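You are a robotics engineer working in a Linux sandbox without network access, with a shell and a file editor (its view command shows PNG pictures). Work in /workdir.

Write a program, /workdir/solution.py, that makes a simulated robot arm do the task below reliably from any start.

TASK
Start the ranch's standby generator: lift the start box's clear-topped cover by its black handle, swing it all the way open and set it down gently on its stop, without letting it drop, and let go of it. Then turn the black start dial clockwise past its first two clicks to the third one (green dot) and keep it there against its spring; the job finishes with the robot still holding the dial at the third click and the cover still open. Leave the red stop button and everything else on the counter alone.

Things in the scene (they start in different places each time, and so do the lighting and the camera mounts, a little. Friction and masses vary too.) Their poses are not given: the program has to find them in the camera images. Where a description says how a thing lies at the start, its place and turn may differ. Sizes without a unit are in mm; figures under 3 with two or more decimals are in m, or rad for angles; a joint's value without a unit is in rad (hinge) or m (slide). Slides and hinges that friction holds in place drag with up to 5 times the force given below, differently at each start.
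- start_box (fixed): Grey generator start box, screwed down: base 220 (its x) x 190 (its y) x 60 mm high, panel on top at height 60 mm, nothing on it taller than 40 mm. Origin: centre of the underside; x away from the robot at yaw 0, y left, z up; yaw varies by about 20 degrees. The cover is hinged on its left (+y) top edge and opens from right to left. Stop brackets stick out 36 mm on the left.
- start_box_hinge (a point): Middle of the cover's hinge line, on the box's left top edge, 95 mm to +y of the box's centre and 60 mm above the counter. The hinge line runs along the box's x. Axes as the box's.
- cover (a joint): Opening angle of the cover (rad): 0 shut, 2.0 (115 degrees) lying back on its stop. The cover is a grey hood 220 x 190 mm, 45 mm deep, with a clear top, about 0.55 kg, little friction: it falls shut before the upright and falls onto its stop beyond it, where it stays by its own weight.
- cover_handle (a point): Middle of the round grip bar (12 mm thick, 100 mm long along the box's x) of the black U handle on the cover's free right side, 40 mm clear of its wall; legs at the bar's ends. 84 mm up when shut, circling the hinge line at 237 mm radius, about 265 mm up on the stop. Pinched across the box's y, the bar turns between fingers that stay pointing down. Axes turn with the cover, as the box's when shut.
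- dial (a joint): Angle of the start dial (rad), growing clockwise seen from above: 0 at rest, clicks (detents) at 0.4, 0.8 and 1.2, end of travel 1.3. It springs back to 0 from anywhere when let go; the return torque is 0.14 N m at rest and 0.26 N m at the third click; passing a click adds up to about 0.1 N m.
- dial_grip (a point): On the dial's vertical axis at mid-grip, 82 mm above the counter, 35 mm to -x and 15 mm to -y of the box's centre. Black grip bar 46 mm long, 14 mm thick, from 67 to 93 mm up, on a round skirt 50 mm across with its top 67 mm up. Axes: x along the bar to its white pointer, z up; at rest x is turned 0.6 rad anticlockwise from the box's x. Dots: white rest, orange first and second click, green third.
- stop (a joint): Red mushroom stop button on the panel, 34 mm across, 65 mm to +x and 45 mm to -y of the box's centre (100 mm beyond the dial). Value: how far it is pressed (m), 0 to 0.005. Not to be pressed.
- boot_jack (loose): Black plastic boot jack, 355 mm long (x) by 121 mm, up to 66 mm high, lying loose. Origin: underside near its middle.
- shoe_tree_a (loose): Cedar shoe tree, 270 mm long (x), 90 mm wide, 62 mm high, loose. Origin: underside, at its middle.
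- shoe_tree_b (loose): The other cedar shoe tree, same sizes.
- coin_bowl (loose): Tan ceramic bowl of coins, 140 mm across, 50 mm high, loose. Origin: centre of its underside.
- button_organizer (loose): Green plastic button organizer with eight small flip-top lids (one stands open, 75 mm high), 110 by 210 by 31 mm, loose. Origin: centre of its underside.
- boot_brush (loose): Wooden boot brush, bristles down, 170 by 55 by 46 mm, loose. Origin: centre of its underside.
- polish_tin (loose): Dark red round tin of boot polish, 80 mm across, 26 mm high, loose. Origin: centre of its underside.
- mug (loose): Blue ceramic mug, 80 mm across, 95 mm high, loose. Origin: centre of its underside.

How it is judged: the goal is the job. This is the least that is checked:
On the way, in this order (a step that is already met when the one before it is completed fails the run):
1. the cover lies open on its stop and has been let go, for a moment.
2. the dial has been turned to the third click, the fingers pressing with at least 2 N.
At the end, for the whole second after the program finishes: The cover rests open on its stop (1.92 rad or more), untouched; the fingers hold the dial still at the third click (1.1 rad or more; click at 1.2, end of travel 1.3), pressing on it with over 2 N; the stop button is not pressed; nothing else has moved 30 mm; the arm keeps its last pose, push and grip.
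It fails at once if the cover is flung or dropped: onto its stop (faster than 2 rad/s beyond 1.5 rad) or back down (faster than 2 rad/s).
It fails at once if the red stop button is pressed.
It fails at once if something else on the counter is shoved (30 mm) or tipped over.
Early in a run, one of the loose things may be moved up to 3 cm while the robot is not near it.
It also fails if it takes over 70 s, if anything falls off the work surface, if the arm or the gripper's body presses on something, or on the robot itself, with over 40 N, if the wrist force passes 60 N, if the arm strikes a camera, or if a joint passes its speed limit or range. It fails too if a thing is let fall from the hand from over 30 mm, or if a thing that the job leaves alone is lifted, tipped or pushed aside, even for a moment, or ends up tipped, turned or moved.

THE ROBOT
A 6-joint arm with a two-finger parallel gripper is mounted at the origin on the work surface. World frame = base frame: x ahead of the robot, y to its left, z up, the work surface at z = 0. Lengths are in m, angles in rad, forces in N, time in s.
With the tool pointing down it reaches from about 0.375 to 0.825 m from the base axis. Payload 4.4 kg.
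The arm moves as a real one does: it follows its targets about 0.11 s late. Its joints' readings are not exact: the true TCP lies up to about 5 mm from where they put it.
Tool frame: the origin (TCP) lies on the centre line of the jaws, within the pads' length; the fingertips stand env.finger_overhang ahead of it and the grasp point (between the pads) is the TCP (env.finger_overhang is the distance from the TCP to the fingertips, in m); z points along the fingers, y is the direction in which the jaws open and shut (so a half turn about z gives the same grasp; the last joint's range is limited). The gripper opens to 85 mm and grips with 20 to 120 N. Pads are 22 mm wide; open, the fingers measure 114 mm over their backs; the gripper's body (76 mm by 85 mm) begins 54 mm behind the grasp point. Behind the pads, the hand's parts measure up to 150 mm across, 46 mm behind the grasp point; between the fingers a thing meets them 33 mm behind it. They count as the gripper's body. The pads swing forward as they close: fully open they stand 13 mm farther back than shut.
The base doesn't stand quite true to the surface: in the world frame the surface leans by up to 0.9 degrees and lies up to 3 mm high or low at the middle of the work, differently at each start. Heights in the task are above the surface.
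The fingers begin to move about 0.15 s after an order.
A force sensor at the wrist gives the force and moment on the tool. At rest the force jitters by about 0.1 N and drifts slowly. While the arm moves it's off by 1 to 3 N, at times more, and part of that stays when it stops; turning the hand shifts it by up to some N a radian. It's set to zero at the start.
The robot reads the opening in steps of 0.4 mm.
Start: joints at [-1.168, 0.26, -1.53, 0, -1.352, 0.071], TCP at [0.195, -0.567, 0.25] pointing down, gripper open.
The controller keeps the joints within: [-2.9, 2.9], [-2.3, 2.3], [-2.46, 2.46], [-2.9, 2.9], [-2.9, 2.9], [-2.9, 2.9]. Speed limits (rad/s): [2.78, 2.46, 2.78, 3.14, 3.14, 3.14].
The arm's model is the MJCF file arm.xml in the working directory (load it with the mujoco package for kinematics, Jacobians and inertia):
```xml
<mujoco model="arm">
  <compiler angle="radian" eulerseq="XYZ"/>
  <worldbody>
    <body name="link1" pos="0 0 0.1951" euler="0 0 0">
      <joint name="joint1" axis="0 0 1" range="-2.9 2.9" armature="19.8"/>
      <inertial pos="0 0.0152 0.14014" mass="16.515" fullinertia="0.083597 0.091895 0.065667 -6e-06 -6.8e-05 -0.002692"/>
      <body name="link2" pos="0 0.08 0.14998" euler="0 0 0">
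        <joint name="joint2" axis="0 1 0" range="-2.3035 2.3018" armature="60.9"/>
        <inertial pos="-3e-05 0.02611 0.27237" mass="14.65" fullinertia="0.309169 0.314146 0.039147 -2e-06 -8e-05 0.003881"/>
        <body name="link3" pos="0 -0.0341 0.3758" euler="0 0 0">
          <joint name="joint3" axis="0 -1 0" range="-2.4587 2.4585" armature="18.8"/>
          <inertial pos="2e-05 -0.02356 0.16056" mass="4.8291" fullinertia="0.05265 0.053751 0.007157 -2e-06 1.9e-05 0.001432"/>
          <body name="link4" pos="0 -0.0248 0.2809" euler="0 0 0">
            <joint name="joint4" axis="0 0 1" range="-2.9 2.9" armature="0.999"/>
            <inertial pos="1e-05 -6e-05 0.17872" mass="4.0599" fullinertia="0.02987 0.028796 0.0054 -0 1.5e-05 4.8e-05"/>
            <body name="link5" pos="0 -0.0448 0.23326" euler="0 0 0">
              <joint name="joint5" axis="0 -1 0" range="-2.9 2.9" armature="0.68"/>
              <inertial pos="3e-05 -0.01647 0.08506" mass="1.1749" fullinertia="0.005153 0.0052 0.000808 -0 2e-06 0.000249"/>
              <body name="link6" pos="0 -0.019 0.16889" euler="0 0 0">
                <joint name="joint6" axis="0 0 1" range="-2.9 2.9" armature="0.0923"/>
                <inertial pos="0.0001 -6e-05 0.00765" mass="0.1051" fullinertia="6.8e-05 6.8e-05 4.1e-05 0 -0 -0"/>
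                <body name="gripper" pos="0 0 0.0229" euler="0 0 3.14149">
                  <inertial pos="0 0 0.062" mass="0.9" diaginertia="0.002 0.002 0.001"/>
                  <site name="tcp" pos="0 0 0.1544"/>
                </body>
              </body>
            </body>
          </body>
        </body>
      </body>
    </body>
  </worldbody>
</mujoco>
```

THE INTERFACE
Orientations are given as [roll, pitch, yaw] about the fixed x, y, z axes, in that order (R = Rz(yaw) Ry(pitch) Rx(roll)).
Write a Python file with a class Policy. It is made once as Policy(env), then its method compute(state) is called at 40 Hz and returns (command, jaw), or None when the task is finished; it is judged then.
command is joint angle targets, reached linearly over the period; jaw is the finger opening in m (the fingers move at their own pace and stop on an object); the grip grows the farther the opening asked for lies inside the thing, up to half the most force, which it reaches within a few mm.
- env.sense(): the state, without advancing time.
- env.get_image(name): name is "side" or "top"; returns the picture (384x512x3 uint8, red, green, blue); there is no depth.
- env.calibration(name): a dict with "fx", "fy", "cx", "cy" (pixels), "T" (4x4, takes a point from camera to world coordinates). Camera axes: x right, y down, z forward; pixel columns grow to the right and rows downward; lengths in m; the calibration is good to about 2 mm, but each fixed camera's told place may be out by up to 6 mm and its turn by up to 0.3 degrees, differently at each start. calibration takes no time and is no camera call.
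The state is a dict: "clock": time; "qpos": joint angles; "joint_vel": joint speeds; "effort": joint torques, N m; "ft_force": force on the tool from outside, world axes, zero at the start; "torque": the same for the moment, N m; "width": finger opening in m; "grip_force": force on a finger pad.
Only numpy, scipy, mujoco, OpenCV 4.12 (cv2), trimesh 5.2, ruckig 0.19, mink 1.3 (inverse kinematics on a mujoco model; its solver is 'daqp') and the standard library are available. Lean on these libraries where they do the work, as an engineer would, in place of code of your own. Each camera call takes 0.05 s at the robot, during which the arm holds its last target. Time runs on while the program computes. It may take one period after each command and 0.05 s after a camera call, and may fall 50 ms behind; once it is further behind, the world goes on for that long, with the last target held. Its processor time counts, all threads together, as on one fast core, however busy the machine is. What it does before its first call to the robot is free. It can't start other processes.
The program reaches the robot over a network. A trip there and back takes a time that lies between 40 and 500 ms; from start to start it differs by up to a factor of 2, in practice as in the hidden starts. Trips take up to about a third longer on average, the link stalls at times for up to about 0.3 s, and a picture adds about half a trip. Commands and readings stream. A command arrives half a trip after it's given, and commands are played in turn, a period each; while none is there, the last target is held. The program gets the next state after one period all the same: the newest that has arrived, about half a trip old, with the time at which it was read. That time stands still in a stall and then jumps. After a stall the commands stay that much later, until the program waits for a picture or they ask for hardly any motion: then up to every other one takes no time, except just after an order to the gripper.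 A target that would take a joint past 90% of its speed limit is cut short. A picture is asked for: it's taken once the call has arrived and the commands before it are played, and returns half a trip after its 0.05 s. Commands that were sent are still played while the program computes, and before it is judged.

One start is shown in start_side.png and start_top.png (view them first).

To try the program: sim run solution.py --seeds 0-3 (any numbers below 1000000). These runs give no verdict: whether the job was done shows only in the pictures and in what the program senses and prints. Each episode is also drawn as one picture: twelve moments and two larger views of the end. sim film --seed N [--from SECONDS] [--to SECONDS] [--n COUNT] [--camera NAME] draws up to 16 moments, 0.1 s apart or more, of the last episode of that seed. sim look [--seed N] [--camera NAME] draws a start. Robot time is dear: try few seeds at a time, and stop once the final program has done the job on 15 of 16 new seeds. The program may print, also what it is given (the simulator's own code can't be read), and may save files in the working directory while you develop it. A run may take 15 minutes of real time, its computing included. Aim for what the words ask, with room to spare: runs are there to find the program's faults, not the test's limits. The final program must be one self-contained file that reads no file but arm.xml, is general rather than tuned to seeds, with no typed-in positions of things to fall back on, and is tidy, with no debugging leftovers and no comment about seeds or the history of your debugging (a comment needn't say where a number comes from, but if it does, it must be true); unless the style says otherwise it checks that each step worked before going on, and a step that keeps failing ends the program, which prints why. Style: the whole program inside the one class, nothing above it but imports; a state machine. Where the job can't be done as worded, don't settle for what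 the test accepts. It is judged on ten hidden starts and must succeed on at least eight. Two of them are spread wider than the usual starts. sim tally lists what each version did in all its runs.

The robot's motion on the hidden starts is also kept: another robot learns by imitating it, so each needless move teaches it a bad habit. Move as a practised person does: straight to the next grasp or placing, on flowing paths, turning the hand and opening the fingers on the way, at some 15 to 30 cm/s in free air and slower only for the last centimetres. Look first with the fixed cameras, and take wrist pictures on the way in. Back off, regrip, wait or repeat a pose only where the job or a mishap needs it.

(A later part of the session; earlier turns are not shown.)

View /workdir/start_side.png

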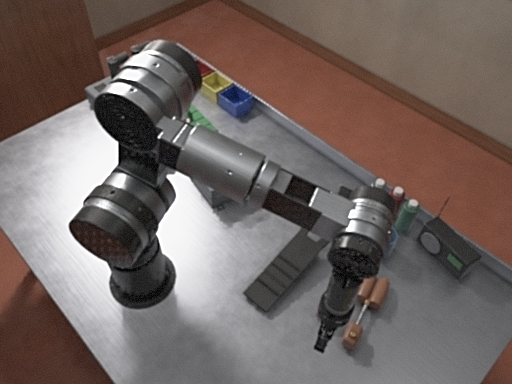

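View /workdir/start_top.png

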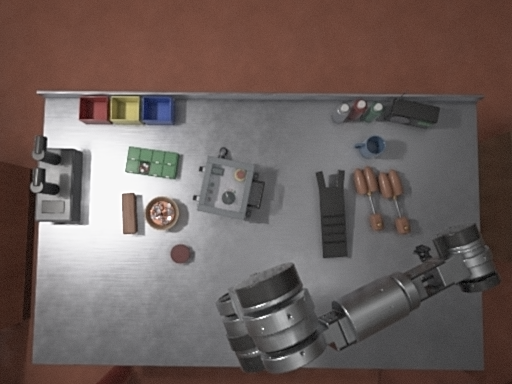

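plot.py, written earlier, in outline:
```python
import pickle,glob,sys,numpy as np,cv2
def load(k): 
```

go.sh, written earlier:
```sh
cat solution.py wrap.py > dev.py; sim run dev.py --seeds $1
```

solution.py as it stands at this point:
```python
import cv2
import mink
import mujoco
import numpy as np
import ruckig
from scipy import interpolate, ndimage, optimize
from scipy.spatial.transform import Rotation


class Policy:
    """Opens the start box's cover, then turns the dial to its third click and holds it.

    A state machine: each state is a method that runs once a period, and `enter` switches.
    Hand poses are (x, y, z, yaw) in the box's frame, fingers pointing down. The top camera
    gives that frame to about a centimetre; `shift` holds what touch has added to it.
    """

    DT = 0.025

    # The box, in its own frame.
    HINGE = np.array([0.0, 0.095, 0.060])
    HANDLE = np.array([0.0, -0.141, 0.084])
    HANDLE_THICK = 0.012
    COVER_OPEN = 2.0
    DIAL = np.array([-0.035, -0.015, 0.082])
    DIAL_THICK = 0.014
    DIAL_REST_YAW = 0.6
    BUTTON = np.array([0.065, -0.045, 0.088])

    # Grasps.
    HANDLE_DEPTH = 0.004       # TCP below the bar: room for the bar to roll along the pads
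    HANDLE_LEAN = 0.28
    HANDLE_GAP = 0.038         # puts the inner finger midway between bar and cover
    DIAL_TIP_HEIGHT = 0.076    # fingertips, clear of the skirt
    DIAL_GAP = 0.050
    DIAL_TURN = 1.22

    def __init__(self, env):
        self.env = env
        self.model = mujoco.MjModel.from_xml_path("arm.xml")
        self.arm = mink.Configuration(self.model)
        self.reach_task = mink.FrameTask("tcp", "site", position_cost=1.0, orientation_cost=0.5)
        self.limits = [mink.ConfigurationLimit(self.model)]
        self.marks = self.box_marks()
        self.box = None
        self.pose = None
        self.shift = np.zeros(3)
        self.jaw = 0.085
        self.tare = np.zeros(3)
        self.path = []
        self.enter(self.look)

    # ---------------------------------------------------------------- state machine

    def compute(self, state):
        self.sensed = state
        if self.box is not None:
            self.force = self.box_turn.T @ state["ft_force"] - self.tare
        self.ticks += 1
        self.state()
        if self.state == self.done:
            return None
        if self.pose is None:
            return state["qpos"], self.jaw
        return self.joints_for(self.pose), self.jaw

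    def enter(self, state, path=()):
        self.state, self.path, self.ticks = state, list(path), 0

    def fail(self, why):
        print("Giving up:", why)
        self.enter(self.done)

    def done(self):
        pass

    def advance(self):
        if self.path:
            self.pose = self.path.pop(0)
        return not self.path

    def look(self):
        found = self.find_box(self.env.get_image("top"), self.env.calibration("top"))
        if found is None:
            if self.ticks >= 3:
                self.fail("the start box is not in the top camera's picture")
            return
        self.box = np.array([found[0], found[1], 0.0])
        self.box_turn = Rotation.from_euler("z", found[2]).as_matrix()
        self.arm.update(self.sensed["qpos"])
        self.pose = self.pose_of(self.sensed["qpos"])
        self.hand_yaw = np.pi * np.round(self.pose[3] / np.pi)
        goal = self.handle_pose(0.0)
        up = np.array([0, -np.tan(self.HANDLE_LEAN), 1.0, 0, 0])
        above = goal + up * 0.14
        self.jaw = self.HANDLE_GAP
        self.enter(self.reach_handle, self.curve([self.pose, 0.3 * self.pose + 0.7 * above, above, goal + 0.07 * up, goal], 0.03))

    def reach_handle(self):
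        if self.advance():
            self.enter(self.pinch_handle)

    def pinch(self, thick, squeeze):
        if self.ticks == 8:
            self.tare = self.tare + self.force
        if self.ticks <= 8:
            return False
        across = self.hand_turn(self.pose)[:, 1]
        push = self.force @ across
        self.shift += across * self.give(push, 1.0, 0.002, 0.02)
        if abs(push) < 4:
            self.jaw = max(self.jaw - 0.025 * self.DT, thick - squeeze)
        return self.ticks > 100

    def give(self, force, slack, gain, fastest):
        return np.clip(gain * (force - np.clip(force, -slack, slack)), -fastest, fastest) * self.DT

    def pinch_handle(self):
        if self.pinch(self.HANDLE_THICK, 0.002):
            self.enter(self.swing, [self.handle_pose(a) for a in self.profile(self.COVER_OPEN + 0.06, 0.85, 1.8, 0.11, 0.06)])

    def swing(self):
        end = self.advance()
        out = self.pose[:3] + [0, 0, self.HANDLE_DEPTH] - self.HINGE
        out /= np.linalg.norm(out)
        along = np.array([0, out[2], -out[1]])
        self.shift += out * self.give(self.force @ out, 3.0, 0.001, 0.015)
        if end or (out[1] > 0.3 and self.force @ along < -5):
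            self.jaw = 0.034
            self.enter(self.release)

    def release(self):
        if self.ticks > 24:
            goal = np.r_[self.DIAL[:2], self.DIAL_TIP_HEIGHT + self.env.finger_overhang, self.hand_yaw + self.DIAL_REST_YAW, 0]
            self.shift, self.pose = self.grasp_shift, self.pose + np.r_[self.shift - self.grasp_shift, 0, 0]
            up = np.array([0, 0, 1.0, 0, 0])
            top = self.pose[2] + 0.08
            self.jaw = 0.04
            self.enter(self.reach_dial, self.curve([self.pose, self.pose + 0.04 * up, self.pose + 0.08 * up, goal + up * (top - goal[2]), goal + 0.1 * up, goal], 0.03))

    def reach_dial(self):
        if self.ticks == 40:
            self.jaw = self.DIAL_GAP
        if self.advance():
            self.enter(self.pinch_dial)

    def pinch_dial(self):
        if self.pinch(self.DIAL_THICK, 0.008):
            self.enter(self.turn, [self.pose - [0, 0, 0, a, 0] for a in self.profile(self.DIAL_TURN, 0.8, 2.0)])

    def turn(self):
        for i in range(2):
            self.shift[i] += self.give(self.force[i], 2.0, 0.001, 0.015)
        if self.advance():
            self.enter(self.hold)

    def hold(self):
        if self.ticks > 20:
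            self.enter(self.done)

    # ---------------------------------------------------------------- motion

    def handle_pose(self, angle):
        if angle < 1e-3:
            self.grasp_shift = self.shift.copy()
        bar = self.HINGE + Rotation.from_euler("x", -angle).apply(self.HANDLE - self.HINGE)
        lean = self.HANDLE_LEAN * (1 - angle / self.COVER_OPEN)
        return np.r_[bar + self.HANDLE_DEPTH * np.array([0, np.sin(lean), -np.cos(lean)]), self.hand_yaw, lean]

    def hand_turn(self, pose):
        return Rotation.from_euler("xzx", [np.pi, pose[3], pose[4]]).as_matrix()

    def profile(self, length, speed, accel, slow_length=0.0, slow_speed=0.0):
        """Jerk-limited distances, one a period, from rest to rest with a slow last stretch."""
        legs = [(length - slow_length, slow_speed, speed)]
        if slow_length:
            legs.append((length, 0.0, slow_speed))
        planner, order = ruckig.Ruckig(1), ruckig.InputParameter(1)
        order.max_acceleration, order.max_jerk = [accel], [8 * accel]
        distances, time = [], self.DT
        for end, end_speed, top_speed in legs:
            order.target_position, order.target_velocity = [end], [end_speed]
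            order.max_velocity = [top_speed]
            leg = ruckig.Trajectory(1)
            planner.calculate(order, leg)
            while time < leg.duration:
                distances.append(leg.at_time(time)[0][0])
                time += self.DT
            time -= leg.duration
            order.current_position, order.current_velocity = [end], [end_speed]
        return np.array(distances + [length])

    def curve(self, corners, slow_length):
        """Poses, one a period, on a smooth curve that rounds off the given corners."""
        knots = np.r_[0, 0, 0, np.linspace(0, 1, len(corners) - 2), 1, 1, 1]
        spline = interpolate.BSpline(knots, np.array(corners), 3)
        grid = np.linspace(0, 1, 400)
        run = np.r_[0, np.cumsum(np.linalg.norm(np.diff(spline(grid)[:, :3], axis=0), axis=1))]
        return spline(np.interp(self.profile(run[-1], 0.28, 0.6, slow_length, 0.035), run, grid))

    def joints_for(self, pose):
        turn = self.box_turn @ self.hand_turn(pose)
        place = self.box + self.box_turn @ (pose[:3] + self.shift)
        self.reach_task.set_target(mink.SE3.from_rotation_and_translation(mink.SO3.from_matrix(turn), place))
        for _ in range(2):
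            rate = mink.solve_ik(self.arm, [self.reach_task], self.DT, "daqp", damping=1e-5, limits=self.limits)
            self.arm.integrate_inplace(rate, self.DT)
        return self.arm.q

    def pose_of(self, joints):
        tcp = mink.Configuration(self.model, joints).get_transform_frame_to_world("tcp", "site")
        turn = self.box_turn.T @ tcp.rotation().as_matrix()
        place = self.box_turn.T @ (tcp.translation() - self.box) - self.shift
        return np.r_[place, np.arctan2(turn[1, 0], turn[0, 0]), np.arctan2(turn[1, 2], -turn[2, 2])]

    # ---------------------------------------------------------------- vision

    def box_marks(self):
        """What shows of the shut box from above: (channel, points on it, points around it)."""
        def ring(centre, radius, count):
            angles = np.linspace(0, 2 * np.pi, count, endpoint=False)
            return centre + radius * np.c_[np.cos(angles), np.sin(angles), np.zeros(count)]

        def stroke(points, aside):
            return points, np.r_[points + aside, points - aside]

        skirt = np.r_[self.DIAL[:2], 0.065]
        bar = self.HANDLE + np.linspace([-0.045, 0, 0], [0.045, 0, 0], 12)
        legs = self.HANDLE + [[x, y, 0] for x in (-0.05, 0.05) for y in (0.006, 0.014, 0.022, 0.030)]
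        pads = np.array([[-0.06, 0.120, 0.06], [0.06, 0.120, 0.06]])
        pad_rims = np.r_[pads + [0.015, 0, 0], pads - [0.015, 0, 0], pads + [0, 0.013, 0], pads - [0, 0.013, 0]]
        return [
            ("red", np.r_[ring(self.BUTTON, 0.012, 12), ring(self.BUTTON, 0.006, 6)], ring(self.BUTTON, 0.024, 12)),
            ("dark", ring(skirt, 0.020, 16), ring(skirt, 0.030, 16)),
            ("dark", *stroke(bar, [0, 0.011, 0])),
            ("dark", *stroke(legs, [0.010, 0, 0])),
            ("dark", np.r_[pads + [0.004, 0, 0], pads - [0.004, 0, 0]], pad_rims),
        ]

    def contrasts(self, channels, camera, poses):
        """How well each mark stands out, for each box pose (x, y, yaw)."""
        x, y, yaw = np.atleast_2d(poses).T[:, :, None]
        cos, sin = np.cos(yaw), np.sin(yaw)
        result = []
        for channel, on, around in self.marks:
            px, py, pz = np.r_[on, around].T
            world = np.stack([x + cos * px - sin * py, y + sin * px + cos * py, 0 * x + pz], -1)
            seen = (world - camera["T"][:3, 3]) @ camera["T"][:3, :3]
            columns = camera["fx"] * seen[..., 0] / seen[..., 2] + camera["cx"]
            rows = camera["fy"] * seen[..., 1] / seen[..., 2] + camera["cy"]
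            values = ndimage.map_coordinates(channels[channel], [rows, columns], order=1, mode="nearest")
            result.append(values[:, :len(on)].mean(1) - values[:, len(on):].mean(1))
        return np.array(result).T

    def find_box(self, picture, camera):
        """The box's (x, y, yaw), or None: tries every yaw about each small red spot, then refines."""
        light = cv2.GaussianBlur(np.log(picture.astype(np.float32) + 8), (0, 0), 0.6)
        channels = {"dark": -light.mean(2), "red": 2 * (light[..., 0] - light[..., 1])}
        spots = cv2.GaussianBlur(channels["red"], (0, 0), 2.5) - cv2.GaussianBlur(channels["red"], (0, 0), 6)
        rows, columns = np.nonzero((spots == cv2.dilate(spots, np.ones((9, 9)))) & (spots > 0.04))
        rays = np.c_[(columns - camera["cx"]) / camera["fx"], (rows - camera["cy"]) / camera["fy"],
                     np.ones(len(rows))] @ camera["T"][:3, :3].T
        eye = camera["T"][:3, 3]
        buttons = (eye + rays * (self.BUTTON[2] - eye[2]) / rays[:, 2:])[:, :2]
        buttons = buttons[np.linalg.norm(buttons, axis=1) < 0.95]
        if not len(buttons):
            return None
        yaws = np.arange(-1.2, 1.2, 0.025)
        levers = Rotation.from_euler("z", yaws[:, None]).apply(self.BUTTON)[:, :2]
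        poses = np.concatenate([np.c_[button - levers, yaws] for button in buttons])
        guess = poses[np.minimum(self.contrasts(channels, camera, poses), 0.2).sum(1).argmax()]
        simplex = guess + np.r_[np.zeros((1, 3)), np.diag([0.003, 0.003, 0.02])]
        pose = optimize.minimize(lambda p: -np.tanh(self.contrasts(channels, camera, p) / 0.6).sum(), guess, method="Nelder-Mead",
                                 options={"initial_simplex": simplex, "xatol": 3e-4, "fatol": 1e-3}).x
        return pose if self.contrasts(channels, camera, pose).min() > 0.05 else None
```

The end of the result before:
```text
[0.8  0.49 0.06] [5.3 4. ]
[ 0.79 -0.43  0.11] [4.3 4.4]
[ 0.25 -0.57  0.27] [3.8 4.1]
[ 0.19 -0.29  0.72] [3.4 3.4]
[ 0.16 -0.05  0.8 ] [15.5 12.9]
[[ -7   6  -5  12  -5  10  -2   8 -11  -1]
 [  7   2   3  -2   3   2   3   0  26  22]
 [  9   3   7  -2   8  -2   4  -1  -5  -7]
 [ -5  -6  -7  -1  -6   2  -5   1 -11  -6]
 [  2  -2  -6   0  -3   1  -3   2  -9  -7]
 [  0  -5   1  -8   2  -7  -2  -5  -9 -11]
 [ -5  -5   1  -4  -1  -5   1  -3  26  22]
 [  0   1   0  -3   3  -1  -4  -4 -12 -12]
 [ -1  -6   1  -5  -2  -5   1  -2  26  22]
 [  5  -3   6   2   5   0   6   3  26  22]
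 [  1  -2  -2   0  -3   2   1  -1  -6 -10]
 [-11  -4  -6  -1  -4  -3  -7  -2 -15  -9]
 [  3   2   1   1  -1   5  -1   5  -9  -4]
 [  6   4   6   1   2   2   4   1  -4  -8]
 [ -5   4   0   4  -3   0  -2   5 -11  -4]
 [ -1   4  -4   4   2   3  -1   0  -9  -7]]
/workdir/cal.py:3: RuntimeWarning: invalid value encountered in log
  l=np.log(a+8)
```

```bash
cd /workdir; cat > an.py <<'E'
from plot import *
np.set_printoptions(suppress=True,linewidth=200)
for k in(-2,-1):
    d=load(k)
    for i in range(len(d['n'])-11,len(d['n'])): print('%.3f'%d['clock'][i],d['F'][i].round(1),'w %.1f jaw %.1f g %.1f'%(d['width'][i]*1e3,d['jaw'][i]*1e3,d['grip_force'][i]),(d['shift'][i]*1e3).round(2),((d['act'][i]-d['pose'][i])[:3]*1e3).round(2))
    print(np.unique(np.diff(d['clock']).round(3),return_counts=True),d['cpu'][1:].max(),d['cpu'][1:].mean())
    q,a=d['q'][:,0],d['qpos'][:,0]
    print([(s,round(float(np.abs(q[:-s]-a[s:]).mean()),4)) for s in range(4,12)])
E
python an.py
```

```text
5.008 [-0.4 -0.2  0.1] w 23.8 jaw 17.4 g 0.0 [0. 0. 0.] [-0.58  0.03 -0.88]
5.033 [-0.4 -0.2  0.1] w 23.4 jaw 16.7 g 0.0 [0. 0. 0.] [-0.6   0.02 -0.88]
5.058 [-0.4 -0.1 -0. ] w 22.6 jaw 16.1 g 0.0 [0. 0. 0.] [-0.6   0.03 -0.89]
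5.083 [-0.4 -0.2  0.2] w 21.9 jaw 15.5 g 0.0 [0. 0. 0.] [-0.6   0.02 -0.89]
5.108 [-0.7 -9.1 -0.6] w 21.5 jaw 15.5 g 4.1 [ 0.   -0.35 -0.1 ] [-0.59 -0.05 -0.9 ]
5.125 [ -0.9 -17.2  -1.2] w 21.1 jaw 15.5 g 8.2 [ 0.   -0.83 -0.24] [-0.58 -0.1  -0.9 ]
5.158 [ -1.2 -32.   -0.9] w 20.4 jaw 15.5 g 15.1 [ 0.   -1.32 -0.38] [-0.56 -0.22 -0.89]
5.183 [ -1.3 -44.    0.3] w 20.0 jaw 15.5 g 20.7 [ 0.   -1.8  -0.52] [-0.57 -0.29 -0.92]
5.200 [ -1.5 -53.4   0.8] w 19.6 jaw 15.5 g 25.2 [ 0.   -2.28 -0.65] [-0.59 -0.35 -0.95]
5.233 [ -2.2 -58.7   1.8] w 18.8 jaw 15.5 g 27.6 [ 0.   -2.76 -0.79] [-0.57 -0.65 -0.96]
5.258 [ -2.9 -60.8   2. ] w 18.1 jaw 15.5 g 28.6 [ 0.   -3.24 -0.93] [-0.57 -0.91 -1.  ]
(array([0.   , 0.008, 0.017, 0.025, 0.033, 0.067, 0.258]), array([  1,   1,  15, 167,  15,   1,   1])) 0.0017397109999999216 0.0003016659850746279
[(4, 0.0263), (5, 0.0217), (6, 0.017), (7, 0.0123), (8, 0.0076), (9, 0.0029), (10, 0.0024), (11, 0.0071)]
4.708 [ -0.9 -14.4  12.9] w 38.1 jaw 34.2 g 7.1 [0. 0. 0.] [ 0.71 -2.45  1.28]
4.742 [ -0.7 -14.4  12.8] w 38.1 jaw 33.6 g 7.1 [0. 0. 0.] [ 0.7  -2.43  1.28]
4.767 [ -0.7 -13.9  12.8] w 38.1 jaw 33.0 g 7.1 [0. 0. 0.] [ 0.72 -2.43  1.3 ]
4.792 [ -0.8 -14.1  12.9] w 38.1 jaw 32.4 g 7.1 [0. 0. 0.] [ 0.7  -2.43  1.28]
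4.817 [  0.5 -10.4   6.6] w 37.3 jaw 31.7 g 5.1 [-0.    0.07  0.02] [ 0.69 -2.37  1.24]
4.842 [  0.1 -15.9   4.8] w 36.9 jaw 31.1 g 7.0 [ 0.   -0.04 -0.01] [ 0.7  -2.46  1.25]
4.867 [ -4.4 -23.3   6.3] w 36.6 jaw 31.1 g 10.2 [ 0.   -0.47 -0.13] [ 0.8  -2.6   1.23]
4.892 [-10.1 -30.9   8.2] w 35.8 jaw 31.1 g 13.7 [ 0.   -0.95 -0.27] [ 0.91 -2.78  1.22]
4.917 [-13.2 -40.7   9. ] w 35.4 jaw 31.1 g 18.4 [ 0.   -1.43 -0.41] [ 0.94 -2.9   1.2 ]
4.933 [-16.3 -48.9  10.4] w 35.1 jaw 31.1 g 22.3 [ 0.   -1.91 -0.55] [ 1.   -3.02  1.2 ]
4.958 [-21.  -58.   11.6] w 34.3 jaw 31.1 g 26.6 [ 0.   -2.39 -0.69] [ 1.05 -3.17  1.17]
(array([0.   , 0.008, 0.017, 0.025, 0.033, 0.075, 0.208]), array([ 1,  1, 52, 84, 51,  1,  1])) 0.0017429909999999715 0.0002749953612565451
[(4, 0.0272), (5, 0.0211), (6, 0.0149), (7, 0.0087), (8, 0.0037), (9, 0.0048), (10, 0.011), (11, 0.0174)]
```

```bash
cd /workdir; cat > an.py <<'E'
from plot import *
np.set_printoptions(suppress=True,linewidth=200)
for k in(-2,-1):
    d=load(k)
    for i in range(120,len(d['n'])-11,3): print('%.3f'%d['clock'][i],d['F'][i].round(1),((d['act'][i]-d['pose'][i-9])[:3]*1e3).round(2),((d['qpos'][i]-d['q'][i-9])*1e3).round(2))
    print()
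E
python an.py
```

```text
3.233 [-0.2 -0.5 -0.5] [-0.47  0.13  2.63] [ 0.38 -6.15 -0.67 -0.79 -4.25  0.28]
3.308 [ 0.  -0.5 -0.1] [ 0.62 -0.12  2.74] [-0.3  -5.33  0.48 -0.62 -2.78  0.23]
3.383 [-0.5 -0.5 -0.2] [ 1.33 -0.25  3.16] [-0.76 -5.73  1.   -0.45 -2.11  0.16]
3.458 [-0.5 -0.2  0.4] [ 1.43 -0.27  3.16] [-0.85 -5.86  0.85 -0.33 -1.7   0.12]
3.525 [-0.1 -0.1 -0.2] [ 1.13 -0.31  2.96] [-0.87 -5.64  0.63 -0.42 -2.08  0.18]
3.608 [-0.7 -0.  -0.7] [ 0.62 -0.2   1.79] [-0.55 -3.57  0.2  -0.25 -1.28  0.09]
3.683 [-0.4 -0.3  0.2] [ 0.19 -0.18  0.99] [-0.41 -2.01  0.07 -0.24 -1.15  0.11]
3.758 [-0.3 -0.3  0.3] [-0.07 -0.16  0.45] [-0.33 -0.84  0.1  -0.21 -1.09  0.1 ]
3.833 [-0.1 -0.4  0.3] [-0.15 -0.17  0.19] [-0.31 -0.28  0.14 -0.22 -1.    0.12]
3.908 [-0.2 -0.  -0.2] [-0.12 -0.14  0.24] [-0.26 -0.35  0.16 -0.22 -0.99  0.12]
3.983 [-0.8 -0.3  0.4] [-0.05 -0.1   0.35] [-0.22 -0.59  0.14 -0.18 -0.91  0.1 ]
4.058 [-0.3 -0.3  0.6] [-0.03 -0.11  0.5 ] [-0.23 -0.91  0.15 -0.24 -1.13  0.13]
4.133 [-0. -1.  0.] [-0.39 -0.08 -0.01] [-0.09 -0.02 -0.05 -0.23 -1.08  0.13]
4.208 [-0.4 -0.2  0. ] [-0.72  0.02 -0.83] [ 0.18  1.51 -0.27 -0.05 -0.37  0.07]
4.283 [-0.4 -0.2 -0.1] [-0.63  0.02 -0.89] [ 0.19  1.65 -0.23 -0.02 -0.09  0.01]
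4.358 [-0.4 -0.1  0.1] [-0.61  0.02 -0.9 ] [ 0.2   1.67 -0.24 -0.02  0.    0.01]
4.433 [-0.5 -0.1  0.2] [-0.58  0.02 -0.87] [ 0.18  1.63 -0.23 -0.    0.03 -0.01]
4.508 [-0.4 -0.2 -0. ] [-0.62  0.01 -0.9 ] [ 0.17  1.66 -0.27 -0.02  0.02 -0.01]
4.583 [-0.3 -0.1  0.1] [-0.6   0.02 -0.89] [ 0.19  1.68 -0.22 -0.03  0.   -0.02]
4.658 [-0.4 -0.2  0.2] [-0.6   0.03 -0.88] [ 0.19  1.66 -0.22  0.01  0.01 -0.02]
4.733 [-0.3 -0.2  0.1] [-0.62  0.02 -0.9 ] [ 0.19  1.68 -0.23 -0.04 -0.02 -0.  ]
4.808 [-0.5 -0.3  0.1] [-0.59  0.03 -0.87] [ 0.2   1.62 -0.22  0.    0.01 -0.  ]
4.883 [-0.5 -0.1  0.1] [-0.58  0.02 -0.88] [ 0.18  1.66 -0.21 -0.    0.03  0.01]
4.958 [-0.4 -0.1  0.1] [-0.59  0.02 -0.89] [ 0.18  1.66 -0.22 -0.01  0.02  0.04]

3.192 [ 1.1 -0.1 -0.9] [ 1.04 -0.52  1.25] [ 2.4  -3.85 -1.3  -3.39  3.81 -1.68]
3.258 [ 1.3  0.6 -0.8] [ 1.85 -2.13  4.25] [ 0.77 -4.55  4.29 -4.24 -1.55 -3.34]
3.342 [-1.   0.6 -1.2] [ 1.08 -1.3   2.15] [ 1.2  -2.15  2.51 -3.85 -0.63 -1.82]
3.408 [ 0.1 -0.3 -0.3] [-0.11 -1.26  2.71] [-0.05 -3.64  1.62 -3.71 -3.53 -1.22]
3.492 [-0.7  0.1 -1.1] [-0.84 -0.58  1.31] [-0.34 -3.14 -1.   -2.33 -1.77 -0.57]
3.558 [-0.8  0.3 -0.9] [-0.83 -0.72  1.68] [-0.89 -3.46 -0.63 -1.87 -2.54 -0.3 ]
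3.642 [ 0.  -0.1 -0.8] [ 0.03 -0.88  1.42] [-0.76 -2.73 -0.09 -1.16 -0.53 -0.08]
3.717 [-0.3  0.1 -0. ] [ 0.88 -1.18  1.85] [-0.73 -2.81  0.93 -0.77  0.24  0.11]
3.792 [0.2 0.2 0.1] [ 1.18 -1.14  1.89] [-0.54 -2.77  1.14 -0.51  0.62  0.36]
3.867 [ -2.1 -15.4  13.1] [ 1.38 -1.62  1.67] [-0.65 -2.47  1.19 -1.26  1.89  0.68]
3.942 [-0.5 -7.9  2.4] [ 1.36 -2.08  1.5 ] [-1.08 -2.03  1.44 -1.78  2.26  0.98]
4.008 [-0.3 -6.3  2.2] [ 0.92 -2.11  1.48] [-1.19 -1.97  1.39 -2.4   1.25  1.3 ]
4.092 [-0.6 -9.6  3.7] [ 0.73 -1.87  0.88] [-0.91 -1.37  0.78 -2.42  1.97  1.67]
4.158 [-0.5 -9.3  4. ] [ 0.72 -1.98  1.13] [-1.11 -1.62  1.   -2.46  1.46  1.99]
4.242 [-0.7 -9.1  3.5] [ 0.76 -1.92  0.91] [-1.03 -1.35  0.86 -2.32  1.93  2.39]
4.317 [-0.4 -9.4  3.6] [ 0.81 -1.95  0.96] [-1.02 -1.42  0.92 -2.37  1.94  2.73]
4.383 [-0.4 -9.   4.1] [ 0.82 -2.04  1.28] [-1.18 -1.79  1.14 -2.42  1.36  3.12]
4.467 [  0.2 -13.5  10.1] [ 0.75 -2.13  1.27] [-1.21 -1.73  1.21 -2.76  1.19  3.54]
4.533 [ -0.1 -15.2  13.4] [ 0.7  -2.4   1.45] [-1.52 -1.65  1.71 -3.12  0.52  3.7 ]
4.617 [ -0.6 -14.5  12.6] [ 0.7  -2.43  1.31] [-1.56 -1.38  1.74 -3.11  0.74  3.34]
4.692 [ -0.9 -14.2  12.8] [ 0.73 -2.42  1.3 ] [-1.52 -1.35  1.77 -3.12  0.76  3.08]
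```

```bash
cd /workdir; python - <<'E'
s=open('solution.py').read()
def R(a,b):
    global s
    assert a in s,a
    s=s.replace(a,b)
a=s.index('    def pinch(self');b=s.index('    def give(')
s=s[:a]+'''    def pinch(self, thick, squeeze):
        across = self.hand_turn(self.pose)[:, 1]
        if self.ticks == 1:
            self.tare = self.tare + self.force
            self.centre = None
            self.calm = 0
            return False
        push = self.force @ across
        here = (self.pose_of(self.sensed["qpos"])[:3] + self.shift - self.pose[:3]) @ across
        if self.centre is None:
            if abs(push) > 2.5:
                gap = max(self.sensed["width"] - thick, 0) / 2
                self.centre = here + np.sign(push) * gap
                self.touched = self.ticks
                self.jaw = min(self.sensed["width"], self.jaw + 0.002)
                print("touch", round(self.centre * 1e3, 1), round(here * 1e3, 1), push, self.sensed["width"])
            elif self.sensed["grip_force"] > 3:
                self.centre = self.shift @ across
                self.touched = self.ticks
            else:
                self.jaw -= 0.010 * self.DT
                return False
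        if self.touched is not None:
            miss = self.centre - self.shift @ across
            self.shift += across * np.clip(miss, -0.001, 0.001)
            self.jaw = min(self.jaw, max(thick + 0.003 + 2 * abs(miss), self.jaw - 0.002))
            if abs(miss) < 1e-4:
                self.touched = None
            return False
        self.shift += across * self.give(push, 2.0, 0.0004, 0.01)
        if abs(push) < 12:
            self.jaw = max(self.jaw - 0.010 * self.DT, thick - squeeze)
        self.calm = self.calm + 1 if self.jaw <= thick - squeeze else 0
        return self.calm > 30

'''+s[b:]
R('HANDLE_LEAN = 0.28','HANDLE_LEAN = 0.25');R('HANDLE_GAP = 0.038','HANDLE_GAP = 0.042');R('HANDLE_DEPTH = 0.004','HANDLE_DEPTH = 0.002');R('DIAL_GAP = 0.050','DIAL_GAP = 0.040')
R('''    def reach_handle(self):
''','''    def reach_handle(self):
        if len(self.path) < 35:
            across = self.hand_turn(self.pose)[:, 1]
            self.shift += across * self.give(self.force @ across, 3.5, 0.002, 0.02)
''')
R('''            self.tare = self.tare + self.force
            self.centre''','''            if np.linalg.norm(self.force) < 3.5:
                self.tare = self.tare + self.force
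            self.centre''')
R('self.pinch(self.HANDLE_THICK, 0.002)','self.pinch(self.HANDLE_THICK, 0.001)')
R('self.pinch(self.DIAL_THICK, 0.008)','self.pinch(self.DIAL_THICK, 0.004)')
R('3.0, 0.001, 0.015','3.0, 0.0005, 0.015');R('2.0, 0.001, 0.015','2.0, 0.0005, 0.015')
open('solution.py','w').write(s)
E
sh go.sh 0-1; python plot.py -2 -1
```

View /workdir/m.png

```text
seed 0: ran (24.14 s, 0.12 s of it while the program computed)
  peaks (forces smoothed over 0.04 s; joint_speed as a share of its limit): {'wrist_N': 51.75, 'joint_speed': 0.32}
  printed:
    0.00 look->reach_handle shift [0. 0. 0.] F [0. 0. 0.] Mz 0.00 w 85.6 g 0.0
    3.99 reach_handle->pinch_handle shift [0. 0. 0.] F [-0.7  0.3  0.4] Mz 0.01 w 41.8 g 0.0
    touch 5.1 -0.1 5.3895227665311625 0.022243
    7.68 pinch_handle->swing shift [ 0.  -5.4 -1.4] F [-0.2  3.1 10.9] Mz 0.01 w 11.3 g 18.4
    12.22 swing->release shift [ 0.  -9.7  9.6] F [12.2 -5.4 11.4] Mz 0.00 w 11.3 g 20.2
    12.84 release->reach_dial shift [ 0.  -5.4 -1.4] F [ 0.2 -0.3 -0.1] Mz -0.00 w 33.9 g 0.0
    15.94 reach_dial->pinch_dial shift [ 0.  -5.4 -1.4] F [ 0.3 -0.4 -0.3] Mz 0.01 w 40.0 g 0.0
    touch 2.8 4.4 -4.114831790606525 0.017342
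    20.17 pinch_dial->turn shift [ 0.3 -5.9 -1.4] F [  1.1 -11.7  15. ] Mz -0.00 w 12.8 g 58.5
    22.15 turn->hold shift [ -0.4 -10.4  -1.4] F [ 7.7 -7.6 -2.2] Mz 0.24 w 12.8 g 58.6
    box [0.523 0.076 0.   ] -0.341
seed 1: stopped at 8.84 s: the force at the wrist passed 60 N (8.84 s, 0.2 s of it while the program computed)
  peaks (forces smoothed over 0.04 s; joint_speed as a share of its limit): {'wrist_N': 60.09, 'joint_speed': 0.35}
  printed:
    0.00 look->reach_handle shift [0. 0. 0.] F [0. 0. 0.] Mz 0.00 w 85.6 g 0.0
    4.47 reach_handle->pinch_handle shift [ 0.  -2.9 -0.7] F [ -1.  -11.4  10.4] Mz 0.03 w 41.8 g 5.8
    touch -17.8 -2.9 -9.601468395788489 0.041847
    6.69 pinch_handle->swing shift [  0.  -14.4  -3.7] F [ -2.  -13.1  -0.7] Mz -0.01 w 11.3 g 18.6
seed 0 drawn, picture: /workdir/pics/film_30_0.png
seed 1 drawn, picture: /workdir/pics/film_30_1.png
2 run
Traceback (most recent call last):
  File "/workdir/plot.py", line 19, in <module>
    d=load(int(k));t=d['clock'];n=d['n']
  File "/workdir/plot.py", line 4, in load
    while f.peek(1): L.append(pickle.load(f))
                              ~~~~~~~~~~~^^^
_pickle.UnpicklingError: beginning of a new frame before end of current frame
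```

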